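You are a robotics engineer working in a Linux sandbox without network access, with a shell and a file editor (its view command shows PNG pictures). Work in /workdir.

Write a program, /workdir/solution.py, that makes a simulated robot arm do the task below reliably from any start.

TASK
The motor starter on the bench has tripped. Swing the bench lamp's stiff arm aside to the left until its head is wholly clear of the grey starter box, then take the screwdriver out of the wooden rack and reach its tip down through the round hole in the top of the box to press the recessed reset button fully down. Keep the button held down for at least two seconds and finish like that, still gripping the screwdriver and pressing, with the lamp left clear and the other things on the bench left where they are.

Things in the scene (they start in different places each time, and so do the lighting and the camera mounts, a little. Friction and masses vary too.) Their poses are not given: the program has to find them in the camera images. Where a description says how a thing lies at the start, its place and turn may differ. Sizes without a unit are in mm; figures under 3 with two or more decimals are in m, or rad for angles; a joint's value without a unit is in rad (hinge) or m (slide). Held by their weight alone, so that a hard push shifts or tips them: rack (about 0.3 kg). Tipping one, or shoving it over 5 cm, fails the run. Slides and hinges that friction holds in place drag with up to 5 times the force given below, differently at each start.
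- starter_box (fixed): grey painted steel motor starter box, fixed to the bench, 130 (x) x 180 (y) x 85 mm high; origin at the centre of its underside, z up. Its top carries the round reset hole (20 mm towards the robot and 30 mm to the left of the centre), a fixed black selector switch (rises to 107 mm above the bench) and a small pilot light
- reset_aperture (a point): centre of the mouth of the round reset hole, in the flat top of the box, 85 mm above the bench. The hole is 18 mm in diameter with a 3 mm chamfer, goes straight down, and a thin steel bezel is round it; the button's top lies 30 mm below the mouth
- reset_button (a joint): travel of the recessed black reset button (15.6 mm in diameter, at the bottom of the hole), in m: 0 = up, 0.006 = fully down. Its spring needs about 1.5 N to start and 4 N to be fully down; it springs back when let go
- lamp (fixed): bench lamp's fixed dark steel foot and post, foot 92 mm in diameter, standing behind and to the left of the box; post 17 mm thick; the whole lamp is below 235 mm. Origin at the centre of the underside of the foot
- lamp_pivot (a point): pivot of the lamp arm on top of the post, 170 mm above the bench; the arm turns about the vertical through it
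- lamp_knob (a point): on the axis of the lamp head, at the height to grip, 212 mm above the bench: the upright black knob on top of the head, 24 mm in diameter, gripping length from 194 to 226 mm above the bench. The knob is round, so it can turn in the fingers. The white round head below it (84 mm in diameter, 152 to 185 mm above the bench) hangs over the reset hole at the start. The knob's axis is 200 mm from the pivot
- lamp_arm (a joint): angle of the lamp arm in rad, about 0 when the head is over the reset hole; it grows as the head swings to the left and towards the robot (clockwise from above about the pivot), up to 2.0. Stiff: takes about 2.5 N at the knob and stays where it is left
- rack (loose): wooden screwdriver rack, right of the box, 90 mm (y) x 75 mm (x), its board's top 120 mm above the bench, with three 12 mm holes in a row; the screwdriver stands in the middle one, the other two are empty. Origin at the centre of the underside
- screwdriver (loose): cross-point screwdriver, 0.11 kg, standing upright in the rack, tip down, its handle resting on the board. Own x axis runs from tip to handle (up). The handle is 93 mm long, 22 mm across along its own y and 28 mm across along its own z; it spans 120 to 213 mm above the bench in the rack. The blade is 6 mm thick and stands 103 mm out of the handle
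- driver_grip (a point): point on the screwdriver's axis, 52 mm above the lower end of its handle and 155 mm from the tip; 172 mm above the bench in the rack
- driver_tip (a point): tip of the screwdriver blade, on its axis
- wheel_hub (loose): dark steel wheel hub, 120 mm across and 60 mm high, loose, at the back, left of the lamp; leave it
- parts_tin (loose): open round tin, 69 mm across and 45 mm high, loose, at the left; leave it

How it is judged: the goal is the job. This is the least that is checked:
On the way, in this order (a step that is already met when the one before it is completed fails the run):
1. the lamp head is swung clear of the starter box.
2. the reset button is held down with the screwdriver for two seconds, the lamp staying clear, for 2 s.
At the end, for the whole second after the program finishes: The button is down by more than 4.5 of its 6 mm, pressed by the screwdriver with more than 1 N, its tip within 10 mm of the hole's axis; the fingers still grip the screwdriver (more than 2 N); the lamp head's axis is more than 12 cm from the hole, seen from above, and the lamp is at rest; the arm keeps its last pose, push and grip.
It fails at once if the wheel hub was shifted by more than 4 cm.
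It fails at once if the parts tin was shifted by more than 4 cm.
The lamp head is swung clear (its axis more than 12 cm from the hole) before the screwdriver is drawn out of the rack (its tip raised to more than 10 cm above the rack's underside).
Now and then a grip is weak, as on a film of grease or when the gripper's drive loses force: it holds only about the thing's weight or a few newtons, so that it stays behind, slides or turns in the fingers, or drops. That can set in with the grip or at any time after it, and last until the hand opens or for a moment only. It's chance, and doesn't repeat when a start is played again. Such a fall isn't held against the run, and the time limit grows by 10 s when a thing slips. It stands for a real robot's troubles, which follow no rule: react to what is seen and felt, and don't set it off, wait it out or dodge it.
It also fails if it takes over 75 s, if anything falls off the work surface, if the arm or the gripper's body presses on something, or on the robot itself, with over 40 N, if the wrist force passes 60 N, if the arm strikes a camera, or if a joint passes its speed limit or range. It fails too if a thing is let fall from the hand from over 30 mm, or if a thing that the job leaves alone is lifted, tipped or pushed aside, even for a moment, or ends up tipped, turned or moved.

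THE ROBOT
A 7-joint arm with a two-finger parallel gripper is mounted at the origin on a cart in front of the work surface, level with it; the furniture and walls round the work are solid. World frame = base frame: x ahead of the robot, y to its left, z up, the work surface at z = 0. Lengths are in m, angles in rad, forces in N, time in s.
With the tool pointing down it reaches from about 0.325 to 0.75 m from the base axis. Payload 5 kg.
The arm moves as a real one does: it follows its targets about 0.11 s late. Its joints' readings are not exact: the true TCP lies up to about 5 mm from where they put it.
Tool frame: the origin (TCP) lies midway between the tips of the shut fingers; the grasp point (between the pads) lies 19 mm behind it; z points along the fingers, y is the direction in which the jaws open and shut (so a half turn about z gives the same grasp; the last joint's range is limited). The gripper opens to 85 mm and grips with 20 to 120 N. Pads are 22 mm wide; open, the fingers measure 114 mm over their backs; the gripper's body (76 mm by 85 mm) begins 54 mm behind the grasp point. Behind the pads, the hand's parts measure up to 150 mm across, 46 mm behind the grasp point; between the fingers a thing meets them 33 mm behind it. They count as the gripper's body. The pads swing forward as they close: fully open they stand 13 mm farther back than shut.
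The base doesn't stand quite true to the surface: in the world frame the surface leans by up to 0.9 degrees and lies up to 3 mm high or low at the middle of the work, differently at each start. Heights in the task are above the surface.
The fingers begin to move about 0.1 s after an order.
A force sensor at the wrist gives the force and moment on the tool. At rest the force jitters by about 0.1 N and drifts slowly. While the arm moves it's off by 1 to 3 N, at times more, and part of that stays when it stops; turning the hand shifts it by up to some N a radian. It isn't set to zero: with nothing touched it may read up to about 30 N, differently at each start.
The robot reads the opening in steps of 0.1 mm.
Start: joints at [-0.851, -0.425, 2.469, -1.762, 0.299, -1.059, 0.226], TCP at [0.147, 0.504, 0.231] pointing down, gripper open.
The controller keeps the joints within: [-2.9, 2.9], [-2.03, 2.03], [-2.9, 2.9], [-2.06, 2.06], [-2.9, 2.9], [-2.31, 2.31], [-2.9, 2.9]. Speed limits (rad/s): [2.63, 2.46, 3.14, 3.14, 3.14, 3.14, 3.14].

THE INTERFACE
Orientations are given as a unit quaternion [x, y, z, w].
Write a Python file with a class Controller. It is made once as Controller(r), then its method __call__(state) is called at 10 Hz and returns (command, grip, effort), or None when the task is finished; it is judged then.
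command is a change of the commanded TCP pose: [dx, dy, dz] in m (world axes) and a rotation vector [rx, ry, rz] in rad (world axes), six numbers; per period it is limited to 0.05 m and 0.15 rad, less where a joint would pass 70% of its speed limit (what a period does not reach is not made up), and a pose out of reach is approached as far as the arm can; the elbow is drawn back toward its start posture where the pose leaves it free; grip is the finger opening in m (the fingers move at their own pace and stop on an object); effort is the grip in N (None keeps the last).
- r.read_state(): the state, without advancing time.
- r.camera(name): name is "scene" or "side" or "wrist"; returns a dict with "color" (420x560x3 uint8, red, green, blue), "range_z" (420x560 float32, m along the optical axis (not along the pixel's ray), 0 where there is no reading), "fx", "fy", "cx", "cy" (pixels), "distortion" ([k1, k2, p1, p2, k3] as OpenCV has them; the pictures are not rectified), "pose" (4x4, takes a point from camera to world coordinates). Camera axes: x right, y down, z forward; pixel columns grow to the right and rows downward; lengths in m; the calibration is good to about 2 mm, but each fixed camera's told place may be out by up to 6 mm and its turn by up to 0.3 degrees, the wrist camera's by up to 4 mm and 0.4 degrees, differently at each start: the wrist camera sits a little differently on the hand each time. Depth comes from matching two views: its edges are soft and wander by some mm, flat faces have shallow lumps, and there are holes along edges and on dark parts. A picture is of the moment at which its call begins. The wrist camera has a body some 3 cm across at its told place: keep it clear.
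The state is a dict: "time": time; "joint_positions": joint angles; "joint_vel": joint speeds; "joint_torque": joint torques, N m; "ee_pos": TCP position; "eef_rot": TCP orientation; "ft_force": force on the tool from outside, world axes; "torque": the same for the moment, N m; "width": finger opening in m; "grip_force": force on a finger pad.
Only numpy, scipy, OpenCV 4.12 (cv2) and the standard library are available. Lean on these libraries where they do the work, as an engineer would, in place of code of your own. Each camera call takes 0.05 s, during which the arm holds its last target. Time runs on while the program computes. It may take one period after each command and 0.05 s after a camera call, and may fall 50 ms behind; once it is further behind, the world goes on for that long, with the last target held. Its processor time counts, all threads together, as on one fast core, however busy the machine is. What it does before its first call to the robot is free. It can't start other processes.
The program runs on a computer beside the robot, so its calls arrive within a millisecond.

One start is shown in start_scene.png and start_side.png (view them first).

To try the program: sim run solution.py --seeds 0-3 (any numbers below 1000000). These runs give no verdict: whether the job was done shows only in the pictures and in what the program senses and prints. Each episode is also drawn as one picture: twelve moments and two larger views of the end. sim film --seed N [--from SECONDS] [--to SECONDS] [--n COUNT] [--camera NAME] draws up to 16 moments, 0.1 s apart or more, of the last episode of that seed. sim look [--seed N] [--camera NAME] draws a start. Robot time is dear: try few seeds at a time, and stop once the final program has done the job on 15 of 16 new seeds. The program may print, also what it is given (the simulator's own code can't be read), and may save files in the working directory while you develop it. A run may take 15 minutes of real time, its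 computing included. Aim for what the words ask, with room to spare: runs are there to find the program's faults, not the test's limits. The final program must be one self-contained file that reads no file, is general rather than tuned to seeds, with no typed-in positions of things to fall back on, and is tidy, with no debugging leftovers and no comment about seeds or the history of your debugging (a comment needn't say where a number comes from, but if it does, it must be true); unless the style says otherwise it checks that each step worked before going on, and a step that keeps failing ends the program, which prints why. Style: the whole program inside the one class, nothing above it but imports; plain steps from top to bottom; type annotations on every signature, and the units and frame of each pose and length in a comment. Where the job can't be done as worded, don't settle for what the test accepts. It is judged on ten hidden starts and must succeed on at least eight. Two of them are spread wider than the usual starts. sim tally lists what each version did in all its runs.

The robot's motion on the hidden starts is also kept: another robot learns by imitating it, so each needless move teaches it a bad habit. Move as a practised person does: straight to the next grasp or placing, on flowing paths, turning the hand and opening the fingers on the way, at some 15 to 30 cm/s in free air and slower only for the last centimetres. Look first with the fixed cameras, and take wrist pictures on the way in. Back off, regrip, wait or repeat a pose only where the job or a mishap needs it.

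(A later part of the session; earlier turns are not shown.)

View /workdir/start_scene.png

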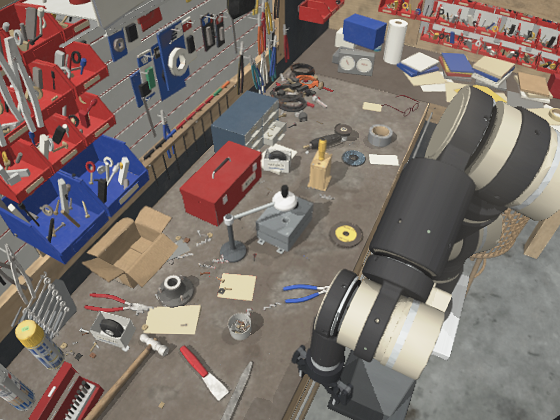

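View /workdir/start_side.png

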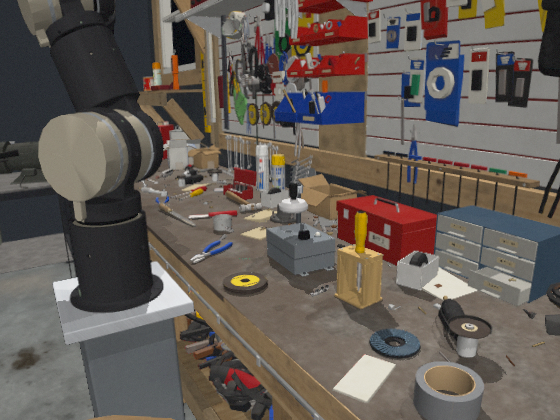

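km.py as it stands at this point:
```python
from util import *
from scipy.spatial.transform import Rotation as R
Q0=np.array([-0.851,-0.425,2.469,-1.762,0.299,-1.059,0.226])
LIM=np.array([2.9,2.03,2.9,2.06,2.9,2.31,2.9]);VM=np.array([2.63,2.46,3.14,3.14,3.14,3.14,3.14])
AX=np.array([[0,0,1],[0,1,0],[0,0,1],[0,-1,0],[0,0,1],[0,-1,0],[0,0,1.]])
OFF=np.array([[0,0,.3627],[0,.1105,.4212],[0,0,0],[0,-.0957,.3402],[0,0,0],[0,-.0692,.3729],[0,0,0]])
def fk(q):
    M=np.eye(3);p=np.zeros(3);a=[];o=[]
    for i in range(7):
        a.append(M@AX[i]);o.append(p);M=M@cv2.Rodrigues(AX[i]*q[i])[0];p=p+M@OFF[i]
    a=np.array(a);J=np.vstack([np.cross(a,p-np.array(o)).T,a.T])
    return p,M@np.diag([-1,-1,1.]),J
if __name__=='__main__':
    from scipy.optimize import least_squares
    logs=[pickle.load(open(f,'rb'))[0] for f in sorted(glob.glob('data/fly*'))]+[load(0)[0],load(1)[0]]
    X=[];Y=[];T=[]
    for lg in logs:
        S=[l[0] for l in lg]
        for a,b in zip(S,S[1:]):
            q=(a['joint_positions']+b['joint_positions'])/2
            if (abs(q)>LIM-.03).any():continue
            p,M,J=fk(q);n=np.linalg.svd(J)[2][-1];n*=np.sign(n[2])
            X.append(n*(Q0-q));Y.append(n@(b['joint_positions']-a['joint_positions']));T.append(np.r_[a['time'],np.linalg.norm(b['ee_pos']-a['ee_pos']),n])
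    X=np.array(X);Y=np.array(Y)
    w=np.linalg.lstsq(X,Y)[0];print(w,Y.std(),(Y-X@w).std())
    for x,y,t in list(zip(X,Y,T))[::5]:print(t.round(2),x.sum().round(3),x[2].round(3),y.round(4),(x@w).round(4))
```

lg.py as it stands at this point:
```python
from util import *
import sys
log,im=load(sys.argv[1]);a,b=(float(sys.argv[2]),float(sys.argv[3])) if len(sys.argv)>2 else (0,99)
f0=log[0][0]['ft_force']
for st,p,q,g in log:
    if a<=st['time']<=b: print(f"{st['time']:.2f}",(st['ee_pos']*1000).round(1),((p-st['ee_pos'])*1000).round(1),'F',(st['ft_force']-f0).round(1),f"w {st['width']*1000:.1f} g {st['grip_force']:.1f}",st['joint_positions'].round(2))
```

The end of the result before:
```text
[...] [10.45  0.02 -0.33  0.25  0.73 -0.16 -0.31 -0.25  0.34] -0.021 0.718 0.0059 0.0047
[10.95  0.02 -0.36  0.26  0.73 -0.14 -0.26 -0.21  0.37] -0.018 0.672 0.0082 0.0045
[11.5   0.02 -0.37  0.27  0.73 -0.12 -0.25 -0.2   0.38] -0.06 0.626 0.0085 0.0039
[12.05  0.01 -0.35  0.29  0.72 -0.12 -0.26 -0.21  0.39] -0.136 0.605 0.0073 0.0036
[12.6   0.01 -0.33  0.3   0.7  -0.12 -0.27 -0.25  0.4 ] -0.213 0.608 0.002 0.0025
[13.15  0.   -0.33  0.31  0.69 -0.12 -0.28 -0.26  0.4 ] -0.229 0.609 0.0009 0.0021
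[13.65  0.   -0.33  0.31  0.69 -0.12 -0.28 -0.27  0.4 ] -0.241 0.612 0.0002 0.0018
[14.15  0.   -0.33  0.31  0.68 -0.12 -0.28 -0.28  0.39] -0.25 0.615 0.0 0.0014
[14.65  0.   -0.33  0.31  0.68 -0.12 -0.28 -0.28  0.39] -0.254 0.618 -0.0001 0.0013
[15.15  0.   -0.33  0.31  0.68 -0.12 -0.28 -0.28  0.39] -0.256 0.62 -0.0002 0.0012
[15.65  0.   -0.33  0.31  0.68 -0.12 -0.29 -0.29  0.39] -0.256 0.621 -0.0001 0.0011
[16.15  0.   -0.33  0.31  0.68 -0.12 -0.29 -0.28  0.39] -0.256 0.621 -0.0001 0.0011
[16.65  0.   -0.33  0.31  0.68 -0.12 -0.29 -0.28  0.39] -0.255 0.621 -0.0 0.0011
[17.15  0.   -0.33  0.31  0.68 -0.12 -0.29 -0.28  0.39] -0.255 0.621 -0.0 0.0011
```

```bash
cd /workdir; cat > k2.py <<'E'
from km import *
lg=pickle.load(open(sorted(glob.glob('data/fly*'))[1],'rb'))[0]
for st,p,q in lg[46:]: print(round(st['time'],2),p,((p-st['ee_pos'])*1000).round(1),np.degrees((R.from_quat(q)*R.from_quat(st['eef_rot']).inv()).as_rotvec()).round(1),st['joint_positions'].round(3))
for st,p,q,g in load(0)[0][74:105]: print(round(st['time'],2),p,((p-st['ee_pos'])*1000).round(1),np.degrees((R.from_quat(q)*R.from_quat(st['eef_rot']).inv()).as_rotvec()).round(1),st['joint_positions'].round(3),st['joint_torque'].round(0))
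E
python3 k2.py
```

```text
5.25 [ 0.4945 -0.3257  0.27  ] [ -3.7 -85.7 -11.2] [ -1.1  -2.1 -10.7] [-2.637 -0.538  2.372 -1.501  0.387 -1.299 -0.344]
5.35 [ 0.4964 -0.3463  0.27  ] [ -2.6 -82.1 -10.6] [ -1.2  -2.1 -10.2] [-2.705 -0.58   2.372 -1.448  0.412 -1.32  -0.311]
5.5 [ 0.4982 -0.3656  0.27  ] [ -0.1 -73.   -7.3] [-1.2 -2.4 -8.7] [-2.783 -0.634  2.372 -1.386  0.44  -1.345 -0.271]
5.6 [ 0.4999 -0.3833  0.27  ] [ -3.1 -78.9  -9.5] [-1.6 -2.  -9.2] [-2.825 -0.662  2.368 -1.337  0.466 -1.367 -0.241]
5.7 [ 0.5014 -0.3992  0.27  ] [ -4.9 -77.7 -12.3] [-2.2 -1.3 -8.8] [-2.872 -0.707  2.337 -1.277  0.519 -1.398 -0.227]
5.8 [ 0.5027 -0.4129  0.27  ] [ -3.1 -73.2 -15.1] [-2.7 -0.6 -7.5] [-2.903 -0.788  2.22  -1.218  0.639 -1.449 -0.26 ]
5.95 [ 0.5037 -0.4241  0.27  ] [  4.7 -61.4  -6.4] [ 0.1 -2.7 -5. ] [-2.901 -0.942  2.015 -1.183  0.788 -1.502 -0.302]
6.05 [ 0.5045 -0.4324  0.27  ] [  6.2 -73.8   8.4] [-0.4 -3.6 -5.3] [-2.901 -0.956  2.038 -1.196  0.786 -1.489 -0.269]
6.15 [ 0.505  -0.4377  0.27  ] [  4.3 -80.1  -1.5] [-1.  -1.6 -4.5] [-2.901 -0.926  2.035 -1.205  0.795 -1.483 -0.242]
6.25 [ 0.5052 -0.4395  0.27  ] [  5.3 -74.7 -14.6] [-0.4  0.1 -2.6] [-2.901 -0.901  2.019 -1.211  0.795 -1.475 -0.218]
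6.4 [ 0.5052 -0.4395  0.27  ] [  6.3 -73.7 -12.7] [-0.3  0.1 -1.4] [-2.901 -0.901  2.02  -1.217  0.795 -1.469 -0.2  ]
6.5 [ 0.5052 -0.4395  0.27  ] [  7.5 -73.1  -7.2] [-0.1 -0.7 -1.1] [-2.9   -0.913  2.023 -1.219  0.791 -1.466 -0.193]
6.6 [ 0.5052 -0.4395  0.27  ] [  8.  -73.3  -3.7] [ 0.  -1.1 -1.1] [-2.9   -0.915  2.032 -1.221  0.783 -1.461 -0.187]
6.7 [ 0.5052 -0.4395  0.27  ] [  7.2 -74.3  -4.6] [-0.1 -0.9 -1.2] [-2.899 -0.911  2.036 -1.221  0.781 -1.461 -0.186]
6.85 [ 0.5052 -0.4395  0.267 ] [  7.  -73.8 -10.1] [-0.1 -0.6 -1.1] [-2.899 -0.905  2.034 -1.221  0.781 -1.461 -0.186]
6.95 [ 0.5052 -0.4395  0.2596] [  7.1 -73.5 -17.3] [-0.  -0.6 -1.1] [-2.899 -0.905  2.034 -1.222  0.781 -1.459 -0.186]
7.05 [ 0.5052 -0.4395  0.25  ] [  7.4 -72.7 -24. ] [ 0.1 -0.6 -1.1] [-2.898 -0.909  2.034 -1.229  0.782 -1.452 -0.189]
7.15 [ 0.5052 -0.4395  0.2404] [  7.4 -72.7 -26.4] [ 0.  -0.6 -1. ] [-2.897 -0.916  2.037 -1.242  0.789 -1.437 -0.196]
7.25 [ 0.5052 -0.4395  0.233 ] [  7.5 -73.3 -23.4] [-0.  -0.8 -1.1] [-2.895 -0.927  2.042 -1.26   0.797 -1.418 -0.205]
7.35 [ 0.5052 -0.4395  0.23  ] [  7.5 -73.8 -16. ] [-0.  -0.9 -1.1] [-2.893 -0.938  2.048 -1.276  0.805 -1.398 -0.213]
7.45 [ 0.5052 -0.4395  0.23  ] [  7.7 -73.9  -8.5] [-0.  -1.  -1.1] [-2.892 -0.947  2.052 -1.287  0.811 -1.384 -0.219]
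7.55 [ 0.5052 -0.4395  0.23  ] [  7.7 -73.8  -5.6] [-0.  -1.  -1.1] [-2.892 -0.949  2.054 -1.292  0.814 -1.378 -0.221]
7.65 [ 0.5052 -0.4395  0.23  ] [  7.3 -73.7  -6. ] [-0.  -0.8 -1.1] [-2.892 -0.948  2.054 -1.292  0.814 -1.377 -0.222]
7.8 [ 0.5052 -0.4395  0.23  ] [  6.9 -73.8  -7. ] [-0.  -0.7 -1.1] [-2.892 -0.945  2.054 -1.292  0.814 -1.377 -0.222]
7.95 [ 0.5052 -0.4395  0.23  ] [  6.9 -73.8  -7.1] [-0.1 -0.7 -1.1] [-2.892 -0.945  2.054 -1.292  0.814 -1.377 -0.222]
7.7 [ 0.4839 -0.3324  0.2793] [  8.3 -58.   -0.7] [ 0.2 -0.   0.2] [-2.648 -0.48   2.344 -1.588  0.356 -1.224 -0.366] [  1.  44. -17.  33.   0.  -2.  -0.]
7.8 [ 0.4875 -0.3606  0.279 ] [  8.2 -58.6  -0.8] [ 0.2 -0.   0.1] [-2.748 -0.526  2.383 -1.515  0.369 -1.248 -0.412] [  0.  44. -18.  33.   0.  -2.  -0.]
7.9 [ 0.4909 -0.3862  0.2788] [  7.7 -58.   -1.3] [-0.1  0.2 -0. ] [-2.839 -0.577  2.403 -1.435  0.397 -1.278 -0.468] [  74. -115. -111.   36.    7.   -4.   -0.]
8.0 [ 0.4934 -0.4067  0.279 ] [  8.3 -54.3  -3. ] [-1.1  0.8  0.1] [-2.901 -0.656  2.338 -1.351  0.494 -1.326 -0.572] [ 181. -321. -204.   12.   14.   -6.   -1.]
8.1 [ 0.4951 -0.4205  0.2792] [  8.4 -55.5  -4.4] [-1.1  1.1  0.4] [-2.899 -0.789  2.139 -1.29   0.68  -1.397 -0.72 ] [ -60. -152.  -55.   20.    2.   -2.   -0.]
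8.2 [ 0.4951 -0.4273  0.272 ] [  7.5 -40.4  -9.3] [1.8 0.2 0.5] [-2.899 -0.943  1.939 -1.246  0.835 -1.45  -0.838] [ -7. 672. 241.  -5. -21.   9.   0.]
8.3 [ 0.4956 -0.432   0.2543] [  8.6 -36.1  -2.5] [ 4.5 -2.9 -0.9] [-2.899 -1.021  1.925 -1.241  0.844 -1.434 -0.867] [ -9. 672.  28.   1.  -0.   2.  -0.]
8.4 [ 0.4988 -0.4198  0.2324] [  3.8 -34.7 -10.6] [ 2.2 -1.4 -1.8] [-2.899 -1.008  1.968 -1.259  0.854 -1.408 -0.889] [  -9.  498. -110.    8.    2.    2.   -0.]
8.55 [ 0.5023 -0.4176  0.2282] [ -0.3 -28.1 -42.3] [ 1.3  3.5 -1.2] [-2.9   -0.926  1.96  -1.289  0.875 -1.373 -0.911] [  -1. -101.   66.    8.   -8.    6.    0.]
8.65 [ 0.5052 -0.4171  0.2236] [ -0.5 -25.9 -42.6] [ 1.2  3.7 -1.1] [-2.9   -0.903  1.996 -1.307  0.855 -1.335 -0.901] [   1. -173.  -53.   19.    3.   -1.    0.]
8.75 [ 0.5073 -0.4166  0.2169] [ -0.4 -29.2 -34.5] [ 0.8  3.  -1.2] [-2.9   -0.919  2.012 -1.321  0.866 -1.316 -0.905] [   4. -122.  -50.   16.    0.    2.   -0.]
8.85 [ 0.5081 -0.4181  0.2076] [  3.5 -27.2 -24.9] [ 1.5  1.7 -0.9] [-2.9   -0.964  2.004 -1.332  0.883 -1.302 -0.913] [  7.  96. -21.  14.   0.   2.  -0.]
8.95 [ 0.5081 -0.421   0.1968] [  7.2 -28.7 -16.2] [ 1.9  0.6 -0.9] [-2.9   -1.009  2.002 -1.341  0.9   -1.291 -0.921] [  6. 217. -30.  14.   0.   2.  -0.]
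9.05 [ 0.5084 -0.4247  0.1871] [  8.8 -32.8 -13. ] [ 2.1  0.4 -0.9] [-2.899 -1.035  2.001 -1.35   0.916 -1.281 -0.927] [  3. 195. -36.  13.  -0.   2.  -0.]
9.15 [ 0.5093 -0.429   0.1805] [  9.2 -37.3 -13.6] [ 2.3  0.7 -0.8] [-2.899 -1.047  1.999 -1.357  0.932 -1.273 -0.933] [  4. 112. -34.  12.   0.   2.  -0.]
9.25 [ 0.5101 -0.4322  0.1773] [  8.9 -41.1 -13.1] [ 2.4  1.2 -0.7] [-2.899 -1.056  1.992 -1.362  0.951 -1.269 -0.941] [  5.  14. -50.  14.   2.  -1.  -0.]
9.35 [ 0.5107 -0.4339  0.1759] [  8.3 -42.6 -10.8] [ 2.7  1.5 -0.6] [-2.899 -1.076  1.973 -1.364  0.98  -1.273 -0.955] [  5.  41. -31.  15.  -0.  -2.  -0.]
9.45 [ 0.5107 -0.4348  0.1752] [ 10.5 -41.9  -6. ] [ 3.1  0.9 -0.4] [-2.899 -1.101  1.957 -1.364  0.997 -1.279 -0.962] [  5. 236.  16.  13.  -5.   3.   0.]
9.55 [ 0.5106 -0.4351  0.1745] [ 11.7 -42.9   0.1] [ 3.1  0.3 -0.5] [-2.899 -1.107  1.971 -1.365  0.988 -1.271 -0.956] [  5. 236. -27.   9.  -3.   1.   0.]
9.65 [ 0.5107 -0.4347  0.1745] [ 10.4 -45.8   0.5] [ 2.6  0.5 -0.6] [-2.899 -1.094  1.988 -1.368  0.98  -1.265 -0.95 ] [  4. 130. -40.  11.  -4.   2.   0.]
9.75 [ 0.5108 -0.4346  0.1749] [  9.2 -45.5  -4. ] [ 2.5  1.2 -0.4] [-2.899 -1.078  1.992 -1.371  0.974 -1.261 -0.946] [  4.  41. -26.  12.  -3.   1.   0.]
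9.85 [ 0.5108 -0.4346  0.1751] [  9.  -44.8  -6.3] [ 2.5  1.4 -0.2] [-2.899 -1.071  1.992 -1.372  0.971 -1.259 -0.943] [  4.  27. -21.  11.  -3.   2.   0.]
9.95 [ 0.5107 -0.4347  0.175 ] [ 10.1 -44.7  -4.7] [ 2.6  1.1 -0.2] [-2.899 -1.075  1.993 -1.372  0.969 -1.259 -0.941] [  4.  64. -23.  11.  -3.   2.   0.]
10.05 [ 0.5106 -0.4347  0.1747] [ 11.6 -44.5  -1.5] [ 2.7  0.7 -0.2] [-2.899 -1.083  1.994 -1.373  0.969 -1.259 -0.941] [  4. 113. -24.  11.  -3.   1.   0.]
10.15 [ 0.5104 -0.4347  0.1745] [ 12.8 -44.3   0.6] [ 2.7  0.3 -0.1] [-2.899 -1.089  1.994 -1.373  0.969 -1.259 -0.941] [  4. 134. -25.  11.  -3.   1.   0.]
10.25 [ 0.5104 -0.4347  0.1745] [ 13.2 -44.3   0.8] [ 2.7  0.3 -0.1] [-2.899 -1.089  1.994 -1.374  0.969 -1.259 -0.941] [  4. 127. -25.  11.  -2.   1.   0.]
10.35 [ 0.5104 -0.4347  0.1745] [ 12.9 -44.4  -0.2] [ 2.7  0.4 -0.1] [-2.899 -1.086  1.994 -1.375  0.969 -1.259 -0.941] [  4. 110. -25.  11.  -1.   2.   0.]
10.45 [ 0.5105 -0.4347  0.1747] [ 12.5 -44.6  -1.3] [ 2.6  0.6 -0.1] [-2.899 -1.083  1.994 -1.375  0.969 -1.259 -0.941] [  4.  94. -25.  11.  -0.   2.   0.]
10.55 [ 0.5105 -0.4347  0.1747] [ 12.2 -44.6  -1.8] [ 2.6  0.7 -0.1] [-2.899 -1.082  1.994 -1.375  0.969 -1.259 -0.941] [  4.  92. -26.  11.   0.   2.   0.]
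10.65 [ 0.5105 -0.4347  0.1747] [ 12.1 -44.7  -1.8] [ 2.6  0.7 -0. ] [-2.899 -1.082  1.994 -1.375  0.97  -1.259 -0.94 ] [  4.  90. -26.  11.   0.   2.   0.]
10.75 [ 0.5105 -0.4347  0.1747] [ 12.2 -44.7  -1.5] [ 2.6  0.7 -0. ] [-2.899 -1.082  1.994 -1.375  0.97  -1.259 -0.94 ] [  4.  92. -26.  11.   0.   2.   0.]
```

```bash
cd /workdir; python3 lg.py 1 | awk 'NR%4==1' | head -42; cat > k3.py <<'E'
from km import *
def ik(q,p,M,it=4):
    for _ in range(it):
        a,A,J=fk(q);e=np.r_[p-a,cv2.Rodrigues(M@A.T)[0].ravel()]
        free=np.ones(7)
        for k in range(3):
            Jf=J*free;dq=Jf.T@np.linalg.solve(Jf@Jf.T+1e-4*np.eye(6),e)
            bad=(abs(q+dq)>LIM)&(free>0)&(abs(q)>=LIM-1e-9)
            if not bad.any():break
            free[bad]=0
        q=np.clip(q+dq,-LIM,LIM)
    return q
if __name__=='__main__':
  for lg in (load(0)[0][:85],load(1)[0]):
    q=Q0.copy()
    for i,l in enumerate(lg):
        st=l[0];q=ik(q,st['ee_pos'],R.from_quat(st['eef_rot']).as_matrix())
        if i%10==0:print(i,q.round(2),st['joint_positions'].round(2))
E
python3 k3.py
```

```text
0.00 [146.9 503.9 231.3] [ 6.4 -6.1  1.3] F [0. 0. 0.] w 85.3 g 0.0 [-0.85 -0.42  2.47 -1.76  0.3  -1.06  0.23]
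0.55 [185.9 466.5 238.5] [ 41.7 -39.4   8.5] F [0.4 2.3 1. ] w 85.0 g 0.0 [-0.85 -0.35  2.41 -1.84  0.26 -1.05  0.23]
0.95 [265.5 391.6 256.3] [ 42.9 -41.3   7.9] F [ 0.1  0.2 -0.1] w 85.0 g 0.0 [-0.89 -0.18  2.3  -1.95  0.15 -1.08  0.2 ]
1.35 [339.8 307.6 266.7] [ 36.5 -47.5   4.8] F [-0.5  0.   0.6] w 85.0 g 0.0 [-0.94  0.    2.21 -2.01 -0.01 -1.14  0.17]
1.75 [409.8 213.5 275.1] [ 33.5 -42.8   4.1] F [-1.3  1.5 -1.5] w 85.0 g 0.0 [-1.1   0.07  2.14 -2.   -0.07 -1.18  0.03]
2.15 [473.9 129.7 280.5] [ 33.1 -43.1   5.7] F [ 0.3  1.8 -0.6] w 85.0 g 0.0 [-1.    0.29  1.87 -1.92 -0.28 -1.31 -0.03]
2.55 [522.6  65.4 279. ] [  7.4 -10.2 -24. ] F [-0.2 -0.1 -0.3] w 85.0 g 0.0 [-0.97  0.42  1.73 -1.83 -0.42 -1.4  -0.1 ]
3.00 [531.8  52.1 235.5] [  2.6  -5.8 -26.4] F [-1.2 -0.5 -0.1] w 55.0 g 0.0 [-0.92  0.49  1.65 -1.89 -0.51 -1.33 -0.08]
3.40 [534.5  45.7 199.5] [ 0.8 -1.5 -0.9] F [-0.3 -0.3 -0.2] w 55.0 g 0.0 [-0.89  0.55  1.59 -1.93 -0.57 -1.27 -0.07]
3.80 [534.3  46.  201.1] [-12.2   8.3  -2.5] F [ 5.2 -4.2  6.2] w 28.0 g 2.9 [-0.89  0.53  1.58 -1.94 -0.57 -1.26 -0.06]
4.20 [504.3  72.3 200.8] [-20.4  25.1  -2.2] F [ 6.3 -2.2 -3.6] w 28.0 g 2.8 [-0.86  0.42  1.56 -2.01 -0.47 -1.17  0.15]
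4.60 [469.  125.6 202.7] [-11.7  32.4  -4.1] F [ 2.  -6.9 -4.4] w 28.0 g 3.0 [-0.68  0.29  1.42 -2.05 -0.34 -1.07  0.49]
5.00 [452.7 183.6 201.6] [-1.4 14.5 -3. ] F [ 1.1 -5.7  6.2] w 28.0 g 2.7 [-0.52  0.3   1.36 -2.03 -0.34 -1.07  0.87]
5.45 [450.3 201.4 201.6] [ 0.7 -0.8 25.2] F [-1.  -0.1 -0.8] w 41.3 g 0.0 [-0.47  0.32  1.34 -2.01 -0.35 -1.09  0.99]
5.85 [454.1 198.5 264.1] [ 11.2 -19.5  16.7] F [-1.8  0.6  0.3] w 85.0 g 0.0 [-0.53  0.21  1.38 -1.89 -0.23 -1.21  0.89]
6.25 [490.7 137.7 280.2] [ 19.3 -47.3   0.2] F [-1.3  1.4  1.2] w 85.0 g 0.0 [-0.67  0.25  1.4  -1.81 -0.26 -1.29  0.8 ]
6.70 [513.9  41.1 278.2] [  2.  -60.1  -0.3] F [-3.5 -1.7  0.9] w 85.0 g 0.0 [-0.89  0.29  1.45 -1.81 -0.29 -1.31  0.64]
7.10 [516.6 -73.4 279.3] [  2.1 -59.   -0.6] F [-2.2  1.1  0.6] w 85.0 g 0.0 [-1.12  0.31  1.49 -1.8  -0.32 -1.33  0.45]
7.50 [ 519.5 -185.3  278.5] [  2.2 -59.8  -0.2] F [-1.3 -0.9  1.5] w 85.0 g 0.0 [-1.27  0.43  1.51 -1.71 -0.44 -1.41  0.31]
7.90 [ 522.8 -289.2  276.4] [  1.4 -34.6  -6.2] F [-1.9 -0.4  0.4] w 85.0 g 0.0 [-1.33  0.59  1.49 -1.55 -0.58 -1.54  0.17]
8.35 [ 525.1 -326.4  245.7] [  0.3  -2.3 -26.5] F [-1.9  0.3  0.3] w 72.8 g 0.0 [-1.33  0.67  1.46 -1.54 -0.67 -1.53  0.13]
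8.75 [ 526.2 -328.2  196.4] [  0.4  -2.3 -20. ] F [-0.8  0.  -0.1] w 55.0 g 0.0 [-1.31  0.73  1.42 -1.61 -0.73 -1.44  0.16]
9.15 [ 526.9 -330.   175.9] [-0.4 -0.4 -1.8] F [-1.3  0.1  0.3] w 41.8 g 0.0 [-1.3   0.76  1.39 -1.63 -0.75 -1.4   0.17]
9.60 [ 527.1 -330.5  177.9] [-0.3  0.  24.8] F [-1.3  0.7 -1.7] w 21.8 g 76.0 [-1.3   0.75  1.38 -1.63 -0.75 -1.4   0.17]
10.00 [ 527.5 -330.8  245.8] [-0.7  0.4 38.4] F [ 0.   1.3 -1.7] w 21.8 g 76.0 [-1.31  0.67  1.43 -1.52 -0.67 -1.53  0.12]
10.45 [ 526.2 -321.5  303.4] [ 2.  37.8  9.6] F [-1.7 -1.1  0.1] w 21.8 g 76.1 [-1.31  0.63  1.48 -1.4  -0.62 -1.65  0.1 ]
10.85 [ 529.4 -234.3  309.2] [ 2.3 52.8 -3.4] F [-2.8  1.6  0. ] w 21.8 g 76.1 [-1.29  0.51  1.53 -1.56 -0.51 -1.57  0.24]
11.25 [ 533.2 -134.7  303.3] [ 2.2 53.5 -2.8] F [-0.3  0.6 -0.5] w 21.8 g 76.1 [-1.22  0.42  1.59 -1.68 -0.43 -1.48  0.41]
11.70 [537.1 -36.8 297.2] [ 2.  50.3 -2. ] F [-2.2 -0.3 -3.2] w 21.8 g 76.1 [-1.09  0.4   1.62 -1.73 -0.4  -1.44  0.6 ]
12.15 [540.5  35.1 288.2] [ -0.   12.6 -16.4] F [-1.1  0.3 -1.3] w 21.8 g 76.1 [-0.95  0.42  1.63 -1.75 -0.43 -1.43  0.74]
12.60 [541.2  40.9 252.9] [ 0.2  0.8 -8.1] F [-1.5  0.4 -1.2] w 21.8 g 76.1 [-0.91  0.47  1.6  -1.81 -0.48 -1.37  0.8 ]
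13.05 [541.8  41.3 242.5] [-0.4  0.5 -5.7] F [-1.2  0.5 -0.8] w 21.8 g 76.0 [-0.9   0.49  1.59 -1.83 -0.5  -1.35  0.81]
13.45 [541.5  41.5 233.7] [-0.1  0.3 -4.8] F [-0.7 -0.5 -0.8] w 21.8 g 76.2 [-0.9   0.5   1.58 -1.85 -0.51 -1.33  0.82]
13.85 [541.5  41.5 225.7] [-0.1  0.3 -4.9] F [-0.3  0.1 -1.8] w 21.8 g 76.2 [-0.89  0.51  1.57 -1.86 -0.53 -1.32  0.83]
14.25 [541.5  41.5 217.7] [-0.1  0.2 -3.6] F [-0.6 -0.5 -0.3] w 21.8 g 76.2 [-0.88  0.52  1.57 -1.88 -0.54 -1.3   0.84]
14.65 [541.6  41.5 213.9] [-0.2  0.2 -2.5] F [-1.   0.   1.1] w 21.8 g 76.3 [-0.88  0.53  1.56 -1.88 -0.55 -1.3   0.84]
15.05 [541.6  41.5 210.9] [-0.2  0.3 -2.4] F [-0.8 -0.3  2.4] w 21.8 g 76.4 [-0.88  0.53  1.56 -1.89 -0.55 -1.29  0.85]
15.45 [542.1  41.6 208.8] [-0.7  0.2 -1.6] F [-1.8 -1.2 23.2] w 21.8 g 78.7 [-0.88  0.53  1.55 -1.89 -0.56 -1.29  0.85]
15.85 [542.2  41.6 208.7] [-0.8  0.2 -1.6] F [-2.  -1.  24.8] w 21.8 g 78.7 [-0.88  0.53  1.55 -1.89 -0.56 -1.29  0.85]
16.25 [542.2  41.6 208.6] [-0.8  0.2 -1.5] F [-2.1 -1.1 25.7] w 21.8 g 78.8 [-0.87  0.53  1.55 -1.89 -0.56 -1.29  0.85]
16.65 [542.2  41.6 208.6] [-0.8  0.2 -1.5] F [-2.  -1.  26.6] w 21.8 g 78.9 [-0.87  0.53  1.55 -1.89 -0.56 -1.29  0.85]
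17.05 [542.2  41.6 208.6] [-0.8  0.2 -1.5] F [-2.  -1.1 27.2] w 21.8 g 79.0 [-0.87  0.53  1.55 -1.89 -0.56 -1.29  0.85]
0 [-0.85 -0.43  2.47 -1.76  0.3  -1.06  0.23] [-0.85 -0.42  2.47 -1.76  0.3  -1.06  0.23]
10 [-1.1  -0.26  2.36 -1.87  0.21 -1.17  0.02] [-1.1  -0.25  2.36 -1.87  0.21 -1.17  0.02]
20 [-1.36 -0.02  2.17 -1.98 -0.01 -1.28 -0.27] [-1.4  -0.02  2.22 -1.98 -0.   -1.28 -0.26]
30 [-2.12 -0.4   2.36 -1.79  0.17 -1.19 -0.82] [-2.12 -0.4   2.37 -1.79  0.16 -1.19 -0.82]
40 [-2.21 -0.51  2.44 -1.84  0.23 -1.05 -0.86] [-2.22 -0.5   2.45 -1.84  0.23 -1.05 -0.85]
50 [-1.82 -0.5   2.14 -2.    0.47 -1.1  -0.25] [-1.82 -0.49  2.15 -2.    0.47 -1.1  -0.24]
60 [-1.63 -0.47  1.9  -1.91  0.49 -1.29 -0.03] [-1.63 -0.46  1.9  -1.91  0.49 -1.29 -0.03]
70 [-2.17 -0.34  2.09 -1.82  0.33 -1.17 -0.19] [-2.17 -0.33  2.1  -1.82  0.32 -1.16 -0.18]
80 [-2.9  -0.89  2.12 -1.28  0.65 -1.35 -0.74] [-2.9  -1.02  1.92 -1.24  0.84 -1.43 -0.87]
0 [-0.85 -0.43  2.47 -1.76  0.3  -1.06  0.23] [-0.85 -0.42  2.47 -1.76  0.3  -1.06  0.23]
10 [-0.93 -0.11  2.25 -1.97  0.1  -1.1   0.16] [-0.93 -0.11  2.25 -1.97  0.1  -1.1   0.16]
20 [-1.    0.3   1.88 -1.93 -0.29 -1.32 -0.02] [-1.    0.29  1.87 -1.92 -0.28 -1.31 -0.03]
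30 [-0.92  0.55  1.65 -1.93 -0.57 -1.31 -0.05] [-0.9   0.53  1.61 -1.92 -0.55 -1.29 -0.07]
40 [-0.9   0.46  1.64 -2.02 -0.5  -1.19  0.2 ] [-0.86  0.42  1.56 -2.01 -0.47 -1.17  0.15]
50 [-0.5   0.32  1.38 -2.02 -0.36 -1.09  0.99] [-0.47  0.32  1.34 -2.01 -0.35 -1.08  0.97]
60 [-0.66  0.25  1.39 -1.81 -0.26 -1.29  0.79] [-0.67  0.25  1.4  -1.81 -0.26 -1.29  0.8 ]
70 [-1.07  0.33  1.29 -1.73 -0.33 -1.34  0.29] [-1.2   0.36  1.5  -1.77 -0.37 -1.36  0.38]
80 [-1.21  0.61  1.24 -1.48 -0.58 -1.46  0.03] [-1.33  0.67  1.46 -1.54 -0.67 -1.53  0.13]
90 [-1.2   0.69  1.19 -1.58 -0.66 -1.33  0.08] [-1.3   0.75  1.39 -1.63 -0.75 -1.4   0.17]
100 [-1.21  0.57  1.28 -1.35 -0.54 -1.6   0.01] [-1.31  0.63  1.48 -1.4  -0.62 -1.65  0.1 ]
110 [-0.98  0.34  1.32 -1.66 -0.33 -1.4   0.38] [-1.15  0.4   1.61 -1.72 -0.4  -1.45  0.51]
120 [-0.75  0.39  1.32 -1.76 -0.4  -1.3   0.66] [-0.91  0.47  1.6  -1.81 -0.48 -1.37  0.8 ]
130 [-0.74  0.42  1.31 -1.8  -0.43 -1.25  0.69] [-0.89  0.5   1.58 -1.86 -0.52 -1.33  0.82]
140 [-0.73  0.44  1.29 -1.83 -0.46 -1.22  0.7 ] [-0.88  0.53  1.56 -1.88 -0.55 -1.3   0.84]
150 [-0.72  0.45  1.29 -1.84 -0.47 -1.21  0.71] [-0.88  0.53  1.55 -1.89 -0.56 -1.29  0.85]
160 [-0.72  0.45  1.29 -1.84 -0.47 -1.21  0.71] [-0.87  0.53  1.55 -1.89 -0.56 -1.29  0.85]
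```

```bash
cd /workdir; cat > k4.py <<'E'
from km import *
def hand(y,l=0): return R.from_euler('xyz',[np.pi,l,y]).as_matrix()
def solve(q,p,M,it=30):
    for _ in range(it):
        a,A,J=fk(q);e=np.r_[p-a,cv2.Rodrigues(M@A.T)[0].ravel()]
        d=np.linalg.pinv(J)@e;q=q+d*min(1,.2/(abs(d).max()+1e-9))
    return q
for r,z in((.38,.2),(.45,.2),(.52,.2),(.45,.28),(.6,.2),(.68,.28)):
    p=np.array([r,0,z]);M=hand(0);q=solve(np.array([-2.1,-.4,2.4,-1.8,.2,-1.1,.2]),p,M);print(r,z)
    n0=None
    for i in range(130):
        n=np.linalg.svd(fk(q)[2])[2][-1]
        n*=-np.sign(n[2]) if n0 is None else np.sign(n@n0);n0=n
        if i%9==0:print('  ',q.round(2))
        q=solve(q+.06*n,p,M,2)
E
python3 k4.py
```

```text
0.38 0.2
   [-1.31 -0.22  1.65 -2.28  0.29 -0.86  0.15]
   [-0.99 -0.07  1.33 -2.28  0.08 -0.88  0.28]
   [-0.66  0.03  0.94 -2.22 -0.03 -0.91  0.29]
   [-0.32  0.11  0.54 -2.12 -0.07 -0.93  0.26]
   [ 0.01  0.2   0.15 -2.   -0.04 -0.94  0.19]
   [ 0.32  0.31 -0.22 -1.88  0.08 -0.95  0.07]
   [ 0.56  0.47 -0.56 -1.77  0.29 -0.98 -0.12]
   [ 0.69  0.66 -0.86 -1.68  0.57 -1.06 -0.35]
   [ 0.73  0.89 -1.13 -1.62  0.85 -1.2  -0.59]
   [ 0.7   1.13 -1.4  -1.59  1.12 -1.41 -0.81]
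   [ 0.61  1.36 -1.66 -1.59  1.36 -1.66 -1.  ]
   [ 0.46  1.58 -1.94 -1.61  1.56 -1.94 -1.15]
   [ 0.26  1.75 -2.24 -1.66  1.73 -2.24 -1.28]
   [ 0.03  1.87 -2.54 -1.73  1.86 -2.54 -1.39]
   [-0.24  1.91 -2.86 -1.81  1.96 -2.85 -1.5 ]
0.45 0.2
   [-1.88 -0.24  2.34 -2.1   0.22 -0.89  0.34]
   [-1.81 -0.44  2.09 -2.05  0.48 -0.92  0.02]
   [-1.84 -0.69  1.91 -1.99  0.77 -1.04 -0.3 ]
   [-1.91 -0.95  1.73 -1.94  1.02 -1.24 -0.56]
   [-2.01 -1.23  1.52 -1.89  1.23 -1.51 -0.76]
   [-2.15 -1.49  1.28 -1.85  1.41 -1.82 -0.89]
   [-2.33 -1.7   1.01 -1.79  1.58 -2.15 -0.94]
   [-2.53 -1.84  0.7  -1.73  1.79 -2.45 -0.89]
   [-2.71 -1.89  0.42 -1.68  2.08 -2.69 -0.73]
   [-2.84 -1.89  0.2  -1.68  2.43 -2.85 -0.45]
   [-2.91 -1.88  0.06 -1.71  2.81 -2.95 -0.12]
   [-2.96 -1.88 -0.01 -1.77  3.19 -3.03  0.24]
   [-2.98 -1.88 -0.02 -1.84  3.58 -3.1   0.6 ]
   [-2.99 -1.89  0.02 -1.91  3.96 -3.17  0.97]
   [-2.93 -1.91  0.16 -1.98  4.3  -3.3   1.32]
0.52 0.2
   [-2.15 -0.47  2.49 -1.82  0.34 -0.97  0.2 ]
   [-2.04 -0.64  2.19 -1.79  0.6  -1.03 -0.08]
   [-2.03 -0.87  1.94 -1.74  0.88 -1.18 -0.35]
   [-2.08 -1.13  1.7  -1.69  1.14 -1.41 -0.56]
   [-2.17 -1.38  1.44 -1.64  1.37 -1.68 -0.7 ]
   [-2.31 -1.6   1.16 -1.59  1.6  -1.98 -0.75]
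   [-2.48 -1.76  0.86 -1.54  1.84 -2.26 -0.71]
   [-2.66 -1.83  0.56 -1.49  2.14 -2.49 -0.57]
   [-2.8  -1.86  0.3  -1.47  2.49 -2.66 -0.35]
   [-2.92 -1.85  0.1  -1.49  2.87 -2.77 -0.06]
   [-3.   -1.84 -0.04 -1.54  3.26 -2.84  0.26]
   [-3.09 -1.82 -0.14 -1.58  3.66 -2.87  0.59]
   [-3.19 -1.79 -0.24 -1.62  4.07 -2.85  0.91]
   [-3.34 -1.71 -0.42 -1.61  4.45 -2.71  1.15]
   [-3.5  -1.55 -0.69 -1.57  4.74 -2.45  1.23]
0.45 0.28
   [-1.67  0.17  2.33 -2.03 -0.13 -1.23  0.71]
   [-1.47  0.48  2.31 -2.07 -0.35 -1.42  0.96]
   [-1.32  0.8   2.41 -2.08 -0.5  -1.7   1.2 ]
   [-1.16  1.1   2.56 -2.08 -0.58 -2.02  1.41]
   [-1.    1.36  2.74 -2.05 -0.57 -2.36  1.63]
   [-0.83  1.55  2.94 -1.99 -0.46 -2.66  1.9 ]
   [-0.7   1.65  3.09 -1.91 -0.2  -2.87  2.25]
   [-0.64  1.69  3.16 -1.83  0.13 -3.    2.63]
   [-0.61  1.69  3.17 -1.75  0.49 -3.08  3.02]
   [-0.61  1.69  3.13 -1.67  0.86 -3.16  3.4 ]
   [-0.62  1.66  3.04 -1.63  1.23 -3.25  3.76]
   [-0.69  1.6   2.88 -1.62  1.61 -3.4   4.07]
   [-0.84  1.47  2.64 -1.65  1.91 -3.67  4.21]
   [-1.    1.26  2.39 -1.7   2.12 -4.    4.18]
   [-1.14  1.    2.17 -1.73  2.29 -4.32  4.06]
0.6 0.2
   [-2.34 -0.67  2.56 -1.49  0.39 -1.1   0.15]
   [-2.24 -0.83  2.24 -1.46  0.67 -1.18 -0.1 ]
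   [-2.21 -1.04  1.95 -1.42  0.97 -1.33 -0.31]
   [-2.25 -1.26  1.66 -1.37  1.25 -1.55 -0.47]
   [-2.35 -1.48  1.36 -1.32  1.53 -1.8  -0.54]
   [-2.48 -1.64  1.04 -1.27  1.81 -2.05 -0.53]
   [-2.63 -1.74  0.72 -1.22  2.13 -2.26 -0.43]
   [-2.78 -1.77  0.43 -1.19  2.48 -2.42 -0.26]
   [-2.92 -1.77  0.16 -1.19  2.86 -2.53 -0.04]
   [-3.03 -1.75 -0.06 -1.21  3.25 -2.6   0.21]
   [-3.15 -1.71 -0.26 -1.24  3.66 -2.6   0.48]
   [-3.27 -1.64 -0.47 -1.25  4.06 -2.54  0.73]
   [-3.39 -1.51 -0.72 -1.24  4.44 -2.39  0.91]
   [-3.47 -1.34 -1.01 -1.23  4.77 -2.17  0.98]
   [-3.49 -1.14 -1.33 -1.22  5.06 -1.92  0.98]
0.68 0.28
   [-2.51 -0.83  2.57 -0.94  0.41 -1.47  0.18]
   [-2.44 -0.97  2.21 -0.91  0.72 -1.53  0.01]
   [-2.45 -1.13  1.86 -0.85  1.05 -1.65 -0.12]
   [-2.52 -1.28  1.53 -0.78  1.4  -1.8  -0.19]
   [-2.63 -1.39  1.19 -0.71  1.75 -1.96 -0.2 ]
   [-2.75 -1.45  0.85 -0.63  2.12 -2.08 -0.15]
   [-2.87 -1.45  0.52 -0.57  2.5  -2.18 -0.06]
   [-2.97 -1.43  0.19 -0.54  2.9  -2.24  0.05]
   [-3.05 -1.39 -0.12 -0.54  3.3  -2.29  0.18]
   [-3.12 -1.33 -0.43 -0.56  3.72 -2.31  0.32]
   [-3.18 -1.26 -0.73 -0.59  4.13 -2.28  0.47]
   [-3.22 -1.17 -1.04 -0.62  4.53 -2.2   0.59]
   [-3.23 -1.06 -1.38 -0.65  4.9  -2.08  0.66]
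   [-3.19 -0.95 -1.75 -0.69  5.25 -1.94  0.69]
   [-3.11 -0.85 -2.13 -0.74  5.57 -1.79  0.66]
```

```bash
cd /workdir; cat > k5.py <<'E'
from km import *
for lg in (load(0)[0][:78],load(1)[0][:130]):
    S=[l[0] for l in lg];print()
    for a,b in zip(S[::3],S[3::3]):
        q=(a['joint_positions']+b['joint_positions'])/2;d=b['joint_positions']-a['joint_positions']
        p,M,J=fk(q);n=np.linalg.svd(J)[2][-1];n*=np.sign(n[2])
        print(f"{a['time']:.2f} null {n@d:+.3f} |dq| {np.linalg.norm(d):.3f} pull {n@(Q0-q):+.2f}",(n*(Q0-q)).round(2),d.round(2),((b['ee_pos']-a['ee_pos'])*1000).round(0))
E
python3 k5.py
```

```text

0.00 null -0.002 |dq| 0.046 pull +0.00 [-0. -0.  0. -0. -0.  0.  0.] [-0.03  0.02 -0.01 -0.02 -0.   -0.02 -0.01] [ 19. -20.   2.]
0.45 null +0.004 |dq| 0.170 pull -0.00 [-0.02 -0.02  0.03 -0.   -0.01  0.    0.02] [-0.07  0.1  -0.05 -0.07 -0.04 -0.03 -0.06] [ 58. -57.  14.]
0.75 null -0.002 |dq| 0.164 pull -0.00 [-0.06 -0.03  0.06 -0.   -0.02 -0.    0.05] [-0.11  0.05 -0.04 -0.02 -0.04 -0.05 -0.09] [ 58. -59.   9.]
1.05 null +0.003 |dq| 0.203 pull -0.00 [-0.11 -0.04  0.08 -0.   -0.03 -0.    0.1 ] [-0.15  0.01 -0.02  0.01 -0.02 -0.04 -0.12] [ 59. -62.   9.]
1.35 null -0.001 |dq| 0.185 pull -0.01 [-0.16 -0.05  0.11  0.   -0.04 -0.01  0.13] [-0.04  0.11 -0.06 -0.07 -0.09 -0.03 -0.04] [ 30. -76.   6.]
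1.65 null +0.006 |dq| 0.186 pull -0.03 [-0.23 -0.03  0.16  0.01 -0.02 -0.01  0.1 ] [-0.07  0.11 -0.04 -0.05 -0.09 -0.04 -0.05] [ 25. -77.   5.]
1.95 null +0.034 |dq| 0.254 pull -0.04 [-0.32  0.    0.19  0.01  0.   -0.    0.09] [-0.17 -0.03 -0.04  0.02  0.   -0.01 -0.18] [ 26. -80.   5.]
2.25 null -0.007 |dq| 0.423 pull +0.01 [-0.32 -0.07  0.18 -0.   -0.06 -0.02  0.28] [-0.29 -0.16  0.04  0.08  0.07  0.01 -0.24] [ 27. -82.   5.]
2.55 null +0.001 |dq| 0.344 pull +0.09 [-0.33 -0.05  0.13 -0.   -0.06 -0.01  0.42] [-0.25 -0.11  0.06  0.09  0.04 -0.01 -0.17] [ 21. -66.   2.]
2.85 null -0.003 |dq| 0.188 pull +0.11 [-0.38 -0.02  0.09 -0.   -0.06 -0.01  0.48] [-0.11 -0.07  0.06 -0.01  0.04  0.09 -0.07] [ 10. -15. -29.]
3.20 null -0.001 |dq| 0.151 pull +0.13 [-0.39  0.    0.05 -0.   -0.05 -0.    0.52] [-0.06 -0.07  0.05 -0.03  0.04  0.09 -0.03] [  5.  -2. -36.]
3.50 null +0.000 |dq| 0.086 pull +0.15 [-0.39  0.02  0.02 -0.   -0.04 -0.    0.54] [-0.04 -0.04  0.03 -0.01  0.02  0.05 -0.02] [  1.  -9. -20.]
3.80 null +0.002 |dq| 0.008 pull +0.16 [-0.39  0.02  0.01 -0.   -0.03  0.    0.55] [ 0.    0.01  0.   -0.    0.    0.    0.  ] [1. 2. 1.]
4.10 null +0.001 |dq| 0.109 pull +0.18 [-0.38  0.02  0.02 -0.   -0.03  0.    0.54] [ 0.05  0.01 -0.04 -0.04  0.02  0.    0.08] [-14.   8.  -1.]
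4.40 null +0.004 |dq| 0.261 pull +0.24 [-0.31  0.02  0.06 -0.01 -0.01 -0.    0.49] [ 0.12  0.03 -0.09 -0.07  0.06 -0.01  0.19] [-29.  29.   0.]
4.70 null +0.001 |dq| 0.309 pull +0.35 [-0.19  0.02  0.11 -0.01  0.02  0.    0.41] [ 0.15  0.   -0.11 -0.05  0.09 -0.02  0.22] [-28.  43.   0.]
5.00 null -0.002 |dq| 0.259 pull +0.44 [-0.08  0.03  0.14 -0.02  0.07  0.    0.3 ] [ 0.11 -0.04 -0.09 -0.01  0.1  -0.03  0.19] [-17.  42.  -0.]
5.30 null -0.001 |dq| 0.143 pull +0.49 [-0.02  0.05  0.15 -0.02  0.11  0.01  0.21] [ 0.04 -0.03 -0.04  0.01  0.06 -0.02  0.11] [-6. 25. -0.]
5.60 null +0.000 |dq| 0.056 pull +0.50 [ 0.    0.05  0.16 -0.02  0.12  0.01  0.17] [ 0.01  0.01 -0.03  0.02 -0.01 -0.03  0.02] [-1.  0. 10.]
5.95 null +0.008 |dq| 0.253 pull +0.55 [ 0.07  0.04  0.17 -0.02  0.1   0.03  0.16] [ 0.1   0.07 -0.15  0.07 -0.07 -0.13  0.03] [ 3.  2. 51.]
6.25 null +0.016 |dq| 0.176 pull +0.57 [ 0.18  0.01  0.13 -0.02  0.08  0.03  0.16] [ 0.04  0.04 -0.15 -0.01 -0.04  0.04 -0.03] [ 21. -37.  19.]
6.55 null +0.001 |dq| 0.212 pull +0.54 [ 0.25 -0.01  0.07 -0.02  0.06  0.02  0.17] [-0.17  0.05  0.06  0.01 -0.05  0.08 -0.03] [ 29. -69.  -2.]
6.85 null +0.015 |dq| 0.362 pull +0.51 [ 0.19 -0.04  0.13 -0.02  0.03  0.01  0.2 ] [-0.28  0.05  0.2   0.06 -0.07  0.01 -0.06] [ 14. -75.   0.]
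7.20 null +0.047 |dq| 0.494 pull +0.27 [-0.14 -0.03  0.18 -0.    0.01  0.01  0.24] [-0.39 -0.07  0.23  0.14  0.01 -0.03 -0.12] [ 10. -87.   1.]
7.50 null +0.025 |dq| 0.454 pull +0.01 [-0.41  0.01  0.1   0.01  0.02  0.01  0.27] [-0.32 -0.13  0.14  0.2   0.04 -0.06 -0.14] [ 10. -84.  -1.]

0.00 null -0.002 |dq| 0.069 pull +0.00 [ 0.   -0.    0.01 -0.   -0.   -0.   -0.  ] [ 0.    0.03 -0.03 -0.04 -0.02  0.    0.01] [ 21. -20.   3.]
0.45 null +0.002 |dq| 0.203 pull +0.00 [-0.   -0.03  0.05 -0.   -0.02 -0.    0.  ] [-0.01  0.14 -0.08 -0.1  -0.07 -0.   -0.02] [ 57. -54.  15.]
0.75 null -0.004 |dq| 0.181 pull +0.02 [-0.01 -0.05  0.11 -0.   -0.04 -0.    0.01] [-0.04  0.11 -0.08 -0.05 -0.08 -0.03 -0.04] [ 60. -57.  11.]
1.05 null +0.003 |dq| 0.220 pull +0.09 [-0.04 -0.03  0.18  0.   -0.03 -0.    0.01] [-0.04  0.14 -0.06 -0.05 -0.13 -0.05 -0.01] [ 54. -65.   7.]
1.35 null +0.051 |dq| 0.197 pull +0.33 [-0.1   0.17  0.14  0.02  0.11  0.01 -0.02] [-0.14  0.08 -0.01 -0.   -0.05 -0.03 -0.09] [ 49. -66.   6.]
1.65 null +0.069 |dq| 0.304 pull -0.35 [ 0.03 -0.31  0.09 -0.02 -0.2  -0.04  0.1 ] [ 0.06  0.12 -0.21  0.03 -0.14 -0.08 -0.06] [ 50. -67.   5.]
1.95 null -0.034 |dq| 0.289 pull -0.11 [-0.03 -0.29  0.34 -0.01 -0.19 -0.06  0.12] [ 0.03  0.13 -0.17  0.09 -0.13 -0.1  -0.07] [ 50. -67.   5.]
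2.25 null -0.015 |dq| 0.190 pull -0.02 [-0.03 -0.29  0.46 -0.01 -0.2  -0.08  0.13] [ 0.02  0.09 -0.09  0.06 -0.1  -0.06 -0.05] [ 32. -43.  -4.]
2.55 null -0.019 |dq| 0.134 pull +0.00 [-0.03 -0.31  0.52 -0.01 -0.22 -0.09  0.14] [ 0.04  0.05 -0.06 -0.05 -0.07  0.06  0.01] [  8. -10. -32.]
2.90 null -0.014 |dq| 0.133 pull +0.01 [-0.02 -0.32  0.55 -0.01 -0.24 -0.08  0.13] [ 0.03  0.06 -0.06 -0.05 -0.06  0.06  0.02] [  3.  -7. -36.]
3.20 null -0.012 |dq| 0.043 pull +0.02 [-0.01 -0.33  0.58 -0.02 -0.25 -0.07  0.12] [ 0.01  0.02 -0.02 -0.01 -0.02  0.02  0.  ] [  2.  -3. -11.]
3.50 null -0.011 |dq| 0.024 pull +0.04 [-0.01 -0.32  0.59 -0.02 -0.25 -0.06  0.12] [ 0.   -0.01 -0.01 -0.    0.01  0.01  0.01] [-1.  1.  1.]
3.80 null -0.008 |dq| 0.190 pull +0.10 [-0.01 -0.28  0.61 -0.02 -0.23 -0.05  0.09] [ 0.01 -0.07 -0.01 -0.05  0.07  0.07  0.14] [-21.  17.  -1.]
4.10 null -0.055 |dq| 0.313 pull +0.26 [ 0.01 -0.2   0.67 -0.03 -0.18 -0.02  0.01] [ 0.08 -0.12 -0.07 -0.05  0.1   0.09  0.23] [-28.  33.   1.]
4.40 null -0.081 |dq| 0.358 pull +0.51 [ 0.07 -0.1   0.77 -0.04 -0.11 -0.   -0.08] [ 0.16 -0.06 -0.11 -0.01  0.06  0.04  0.29] [-23.  46.   1.]
4.70 null -0.002 |dq| 0.305 pull +0.63 [ 0.14 -0.06  0.83 -0.04 -0.09 -0.   -0.16] [ 0.12  0.02 -0.04  0.02 -0.01 -0.01  0.28] [-10.  41.  -1.]
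5.00 null -0.001 |dq| 0.138 pull +0.61 [ 0.19 -0.06  0.85 -0.04 -0.09 -0.   -0.23] [ 0.05  0.02 -0.02  0.02 -0.01 -0.01  0.12] [-2. 18. -1.]
5.35 null +0.002 |dq| 0.122 pull +0.64 [ 0.19 -0.06  0.85 -0.03 -0.08 -0.   -0.23] [-0.03 -0.04  0.02  0.05  0.06 -0.06 -0.05] [-0. -0. 26.]
5.65 null +0.010 |dq| 0.199 pull +0.75 [ 0.18 -0.03  0.85 -0.02 -0.04 -0.   -0.18] [-0.06 -0.08  0.02  0.09  0.07 -0.1  -0.08] [ 8. -9. 49.]
5.95 null +0.058 |dq| 0.175 pull +0.74 [ 0.13 -0.02  0.84 -0.01 -0.04 -0.01 -0.15] [-0.12  0.06  0.02  0.05 -0.04 -0.05 -0.08] [ 32. -55.   4.]
6.25 null +0.094 |dq| 0.216 pull +0.56 [ 0.05 -0.06  0.81 -0.01 -0.07 -0.02 -0.15] [-0.17  0.04  0.04  0.01 -0.03 -0.02 -0.11] [ 23. -76.  -3.]
6.60 null +0.067 |dq| 0.228 pull +0.43 [-0.04 -0.08  0.78 -0.01 -0.08 -0.02 -0.12] [-0.17 -0.01  0.03 -0.01 -0.    0.   -0.14] [  2. -79.   2.]
6.90 null +0.064 |dq| 0.214 pull +0.32 [-0.11 -0.11  0.75 -0.01 -0.1  -0.03 -0.08] [-0.15  0.05  0.02  0.03 -0.05 -0.03 -0.12] [  2. -85.  -0.]
7.20 null +0.059 |dq| 0.225 pull +0.16 [-0.16 -0.16  0.72  0.   -0.15 -0.05 -0.05] [-0.11  0.1   0.01  0.07 -0.09 -0.07 -0.1 ] [  2. -84.  -1.]
7.50 null +0.036 |dq| 0.257 pull +0.02 [-0.16 -0.23  0.7   0.02 -0.21 -0.09 -0.01] [-0.05  0.12 -0.01  0.12 -0.11 -0.1  -0.11] [  3. -82.  -1.]
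7.80 null +0.014 |dq| 0.178 pull -0.07 [-0.16 -0.27  0.7   0.03 -0.27 -0.12  0.02] [-0.01  0.09 -0.02  0.09 -0.09 -0.06 -0.07] [  2. -52.  -9.]
8.10 null -0.002 |dq| 0.106 pull -0.12 [-0.15 -0.3   0.71  0.03 -0.31 -0.14  0.03] [ 0.01  0.04 -0.03 -0.05 -0.05  0.06  0.01] [  2.  -8. -33.]
8.45 null -0.004 |dq| 0.110 pull -0.16 [-0.15 -0.32  0.72  0.03 -0.34 -0.13  0.02] [ 0.01  0.05 -0.03 -0.05 -0.04  0.06  0.02] [  1.  -1. -39.]
8.75 null -0.008 |dq| 0.062 pull -0.18 [-0.15 -0.33  0.73  0.02 -0.36 -0.12  0.02] [ 0.01  0.03 -0.02 -0.02 -0.02  0.04  0.01] [  0.  -1. -21.]
9.05 null -0.008 |dq| 0.010 pull -0.18 [-0.15 -0.33  0.73  0.02 -0.36 -0.11  0.02] [ 0.   -0.01 -0.    0.    0.    0.   -0.  ] [ 1. -2.  3.]
9.35 null -0.008 |dq| 0.032 pull -0.16 [-0.15 -0.32  0.74  0.02 -0.36 -0.11  0.02] [ 0.   -0.01  0.    0.02  0.02 -0.02 -0.01] [-1.  1.  7.]
9.70 null -0.001 |dq| 0.182 pull -0.12 [-0.15 -0.3   0.74  0.03 -0.34 -0.12  0.03] [-0.01 -0.07  0.05  0.1   0.06 -0.11 -0.04] [ 2. -1. 61.]
10.00 null +0.007 |dq| 0.181 pull -0.05 [-0.15 -0.28  0.73  0.05 -0.31 -0.14  0.04] [ 0.   -0.04  0.04  0.11  0.04 -0.12 -0.03] [-0.  1. 54.]
10.35 null +0.014 |dq| 0.138 pull -0.02 [-0.15 -0.26  0.72  0.05 -0.27 -0.14  0.04] [ 0.01 -0.06  0.03 -0.06  0.07  0.02  0.07] [ 1. 47.  9.]
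10.65 null +0.018 |dq| 0.235 pull -0.02 [-0.15 -0.25  0.69  0.03 -0.23 -0.12  0.  ] [ 0.03 -0.09  0.04 -0.13  0.08  0.08  0.12] [ 3. 74. -1.]
10.95 null +0.025 |dq| 0.197 pull -0.02 [-0.14 -0.23  0.66  0.02 -0.19 -0.09 -0.04] [ 0.06 -0.06  0.04 -0.08  0.06  0.06  0.13] [ 3. 75. -5.]
11.25 null +0.026 |dq| 0.183 pull -0.05 [-0.12 -0.22  0.64  0.01 -0.18 -0.08 -0.1 ] [ 0.09 -0.03  0.03 -0.05  0.03  0.03  0.14] [ 3. 74. -4.]
11.60 null +0.019 |dq| 0.186 pull -0.09 [-0.08 -0.23  0.62  0.   -0.18 -0.08 -0.15] [ 0.13  0.    0.01 -0.01 -0.    0.01  0.14] [ 3. 72. -3.]
11.90 null +0.019 |dq| 0.119 pull -0.14 [-0.04 -0.24  0.61  0.   -0.19 -0.08 -0.2 ] [ 0.07  0.03 -0.01 -0.03 -0.03  0.02  0.08] [  2.  27. -16.]
12.25 null +0.008 |dq| 0.100 pull -0.19 [-0.02 -0.26  0.61 -0.   -0.2  -0.08 -0.22] [ 0.02  0.04 -0.02 -0.05 -0.04  0.05  0.03] [  1.   2. -26.]
12.60 null +0.003 |dq| 0.034 pull -0.21 [-0.02 -0.27  0.61 -0.01 -0.22 -0.08 -0.23] [ 0.01  0.01 -0.01 -0.02 -0.02  0.02  0.01] [ 1.  0. -8.]
12.95 null +0.002 |dq| 0.024 pull -0.23 [-0.02 -0.28  0.61 -0.01 -0.22 -0.07 -0.23] [ 0.    0.01 -0.01 -0.01 -0.01  0.01  0.01] [-0.  0. -7.]
13.25 null +0.001 |dq| 0.022 pull -0.24 [-0.02 -0.28  0.61 -0.01 -0.23 -0.07 -0.23] [ 0.    0.01 -0.01 -0.01 -0.01  0.01  0.01] [-0.  0. -6.]
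```

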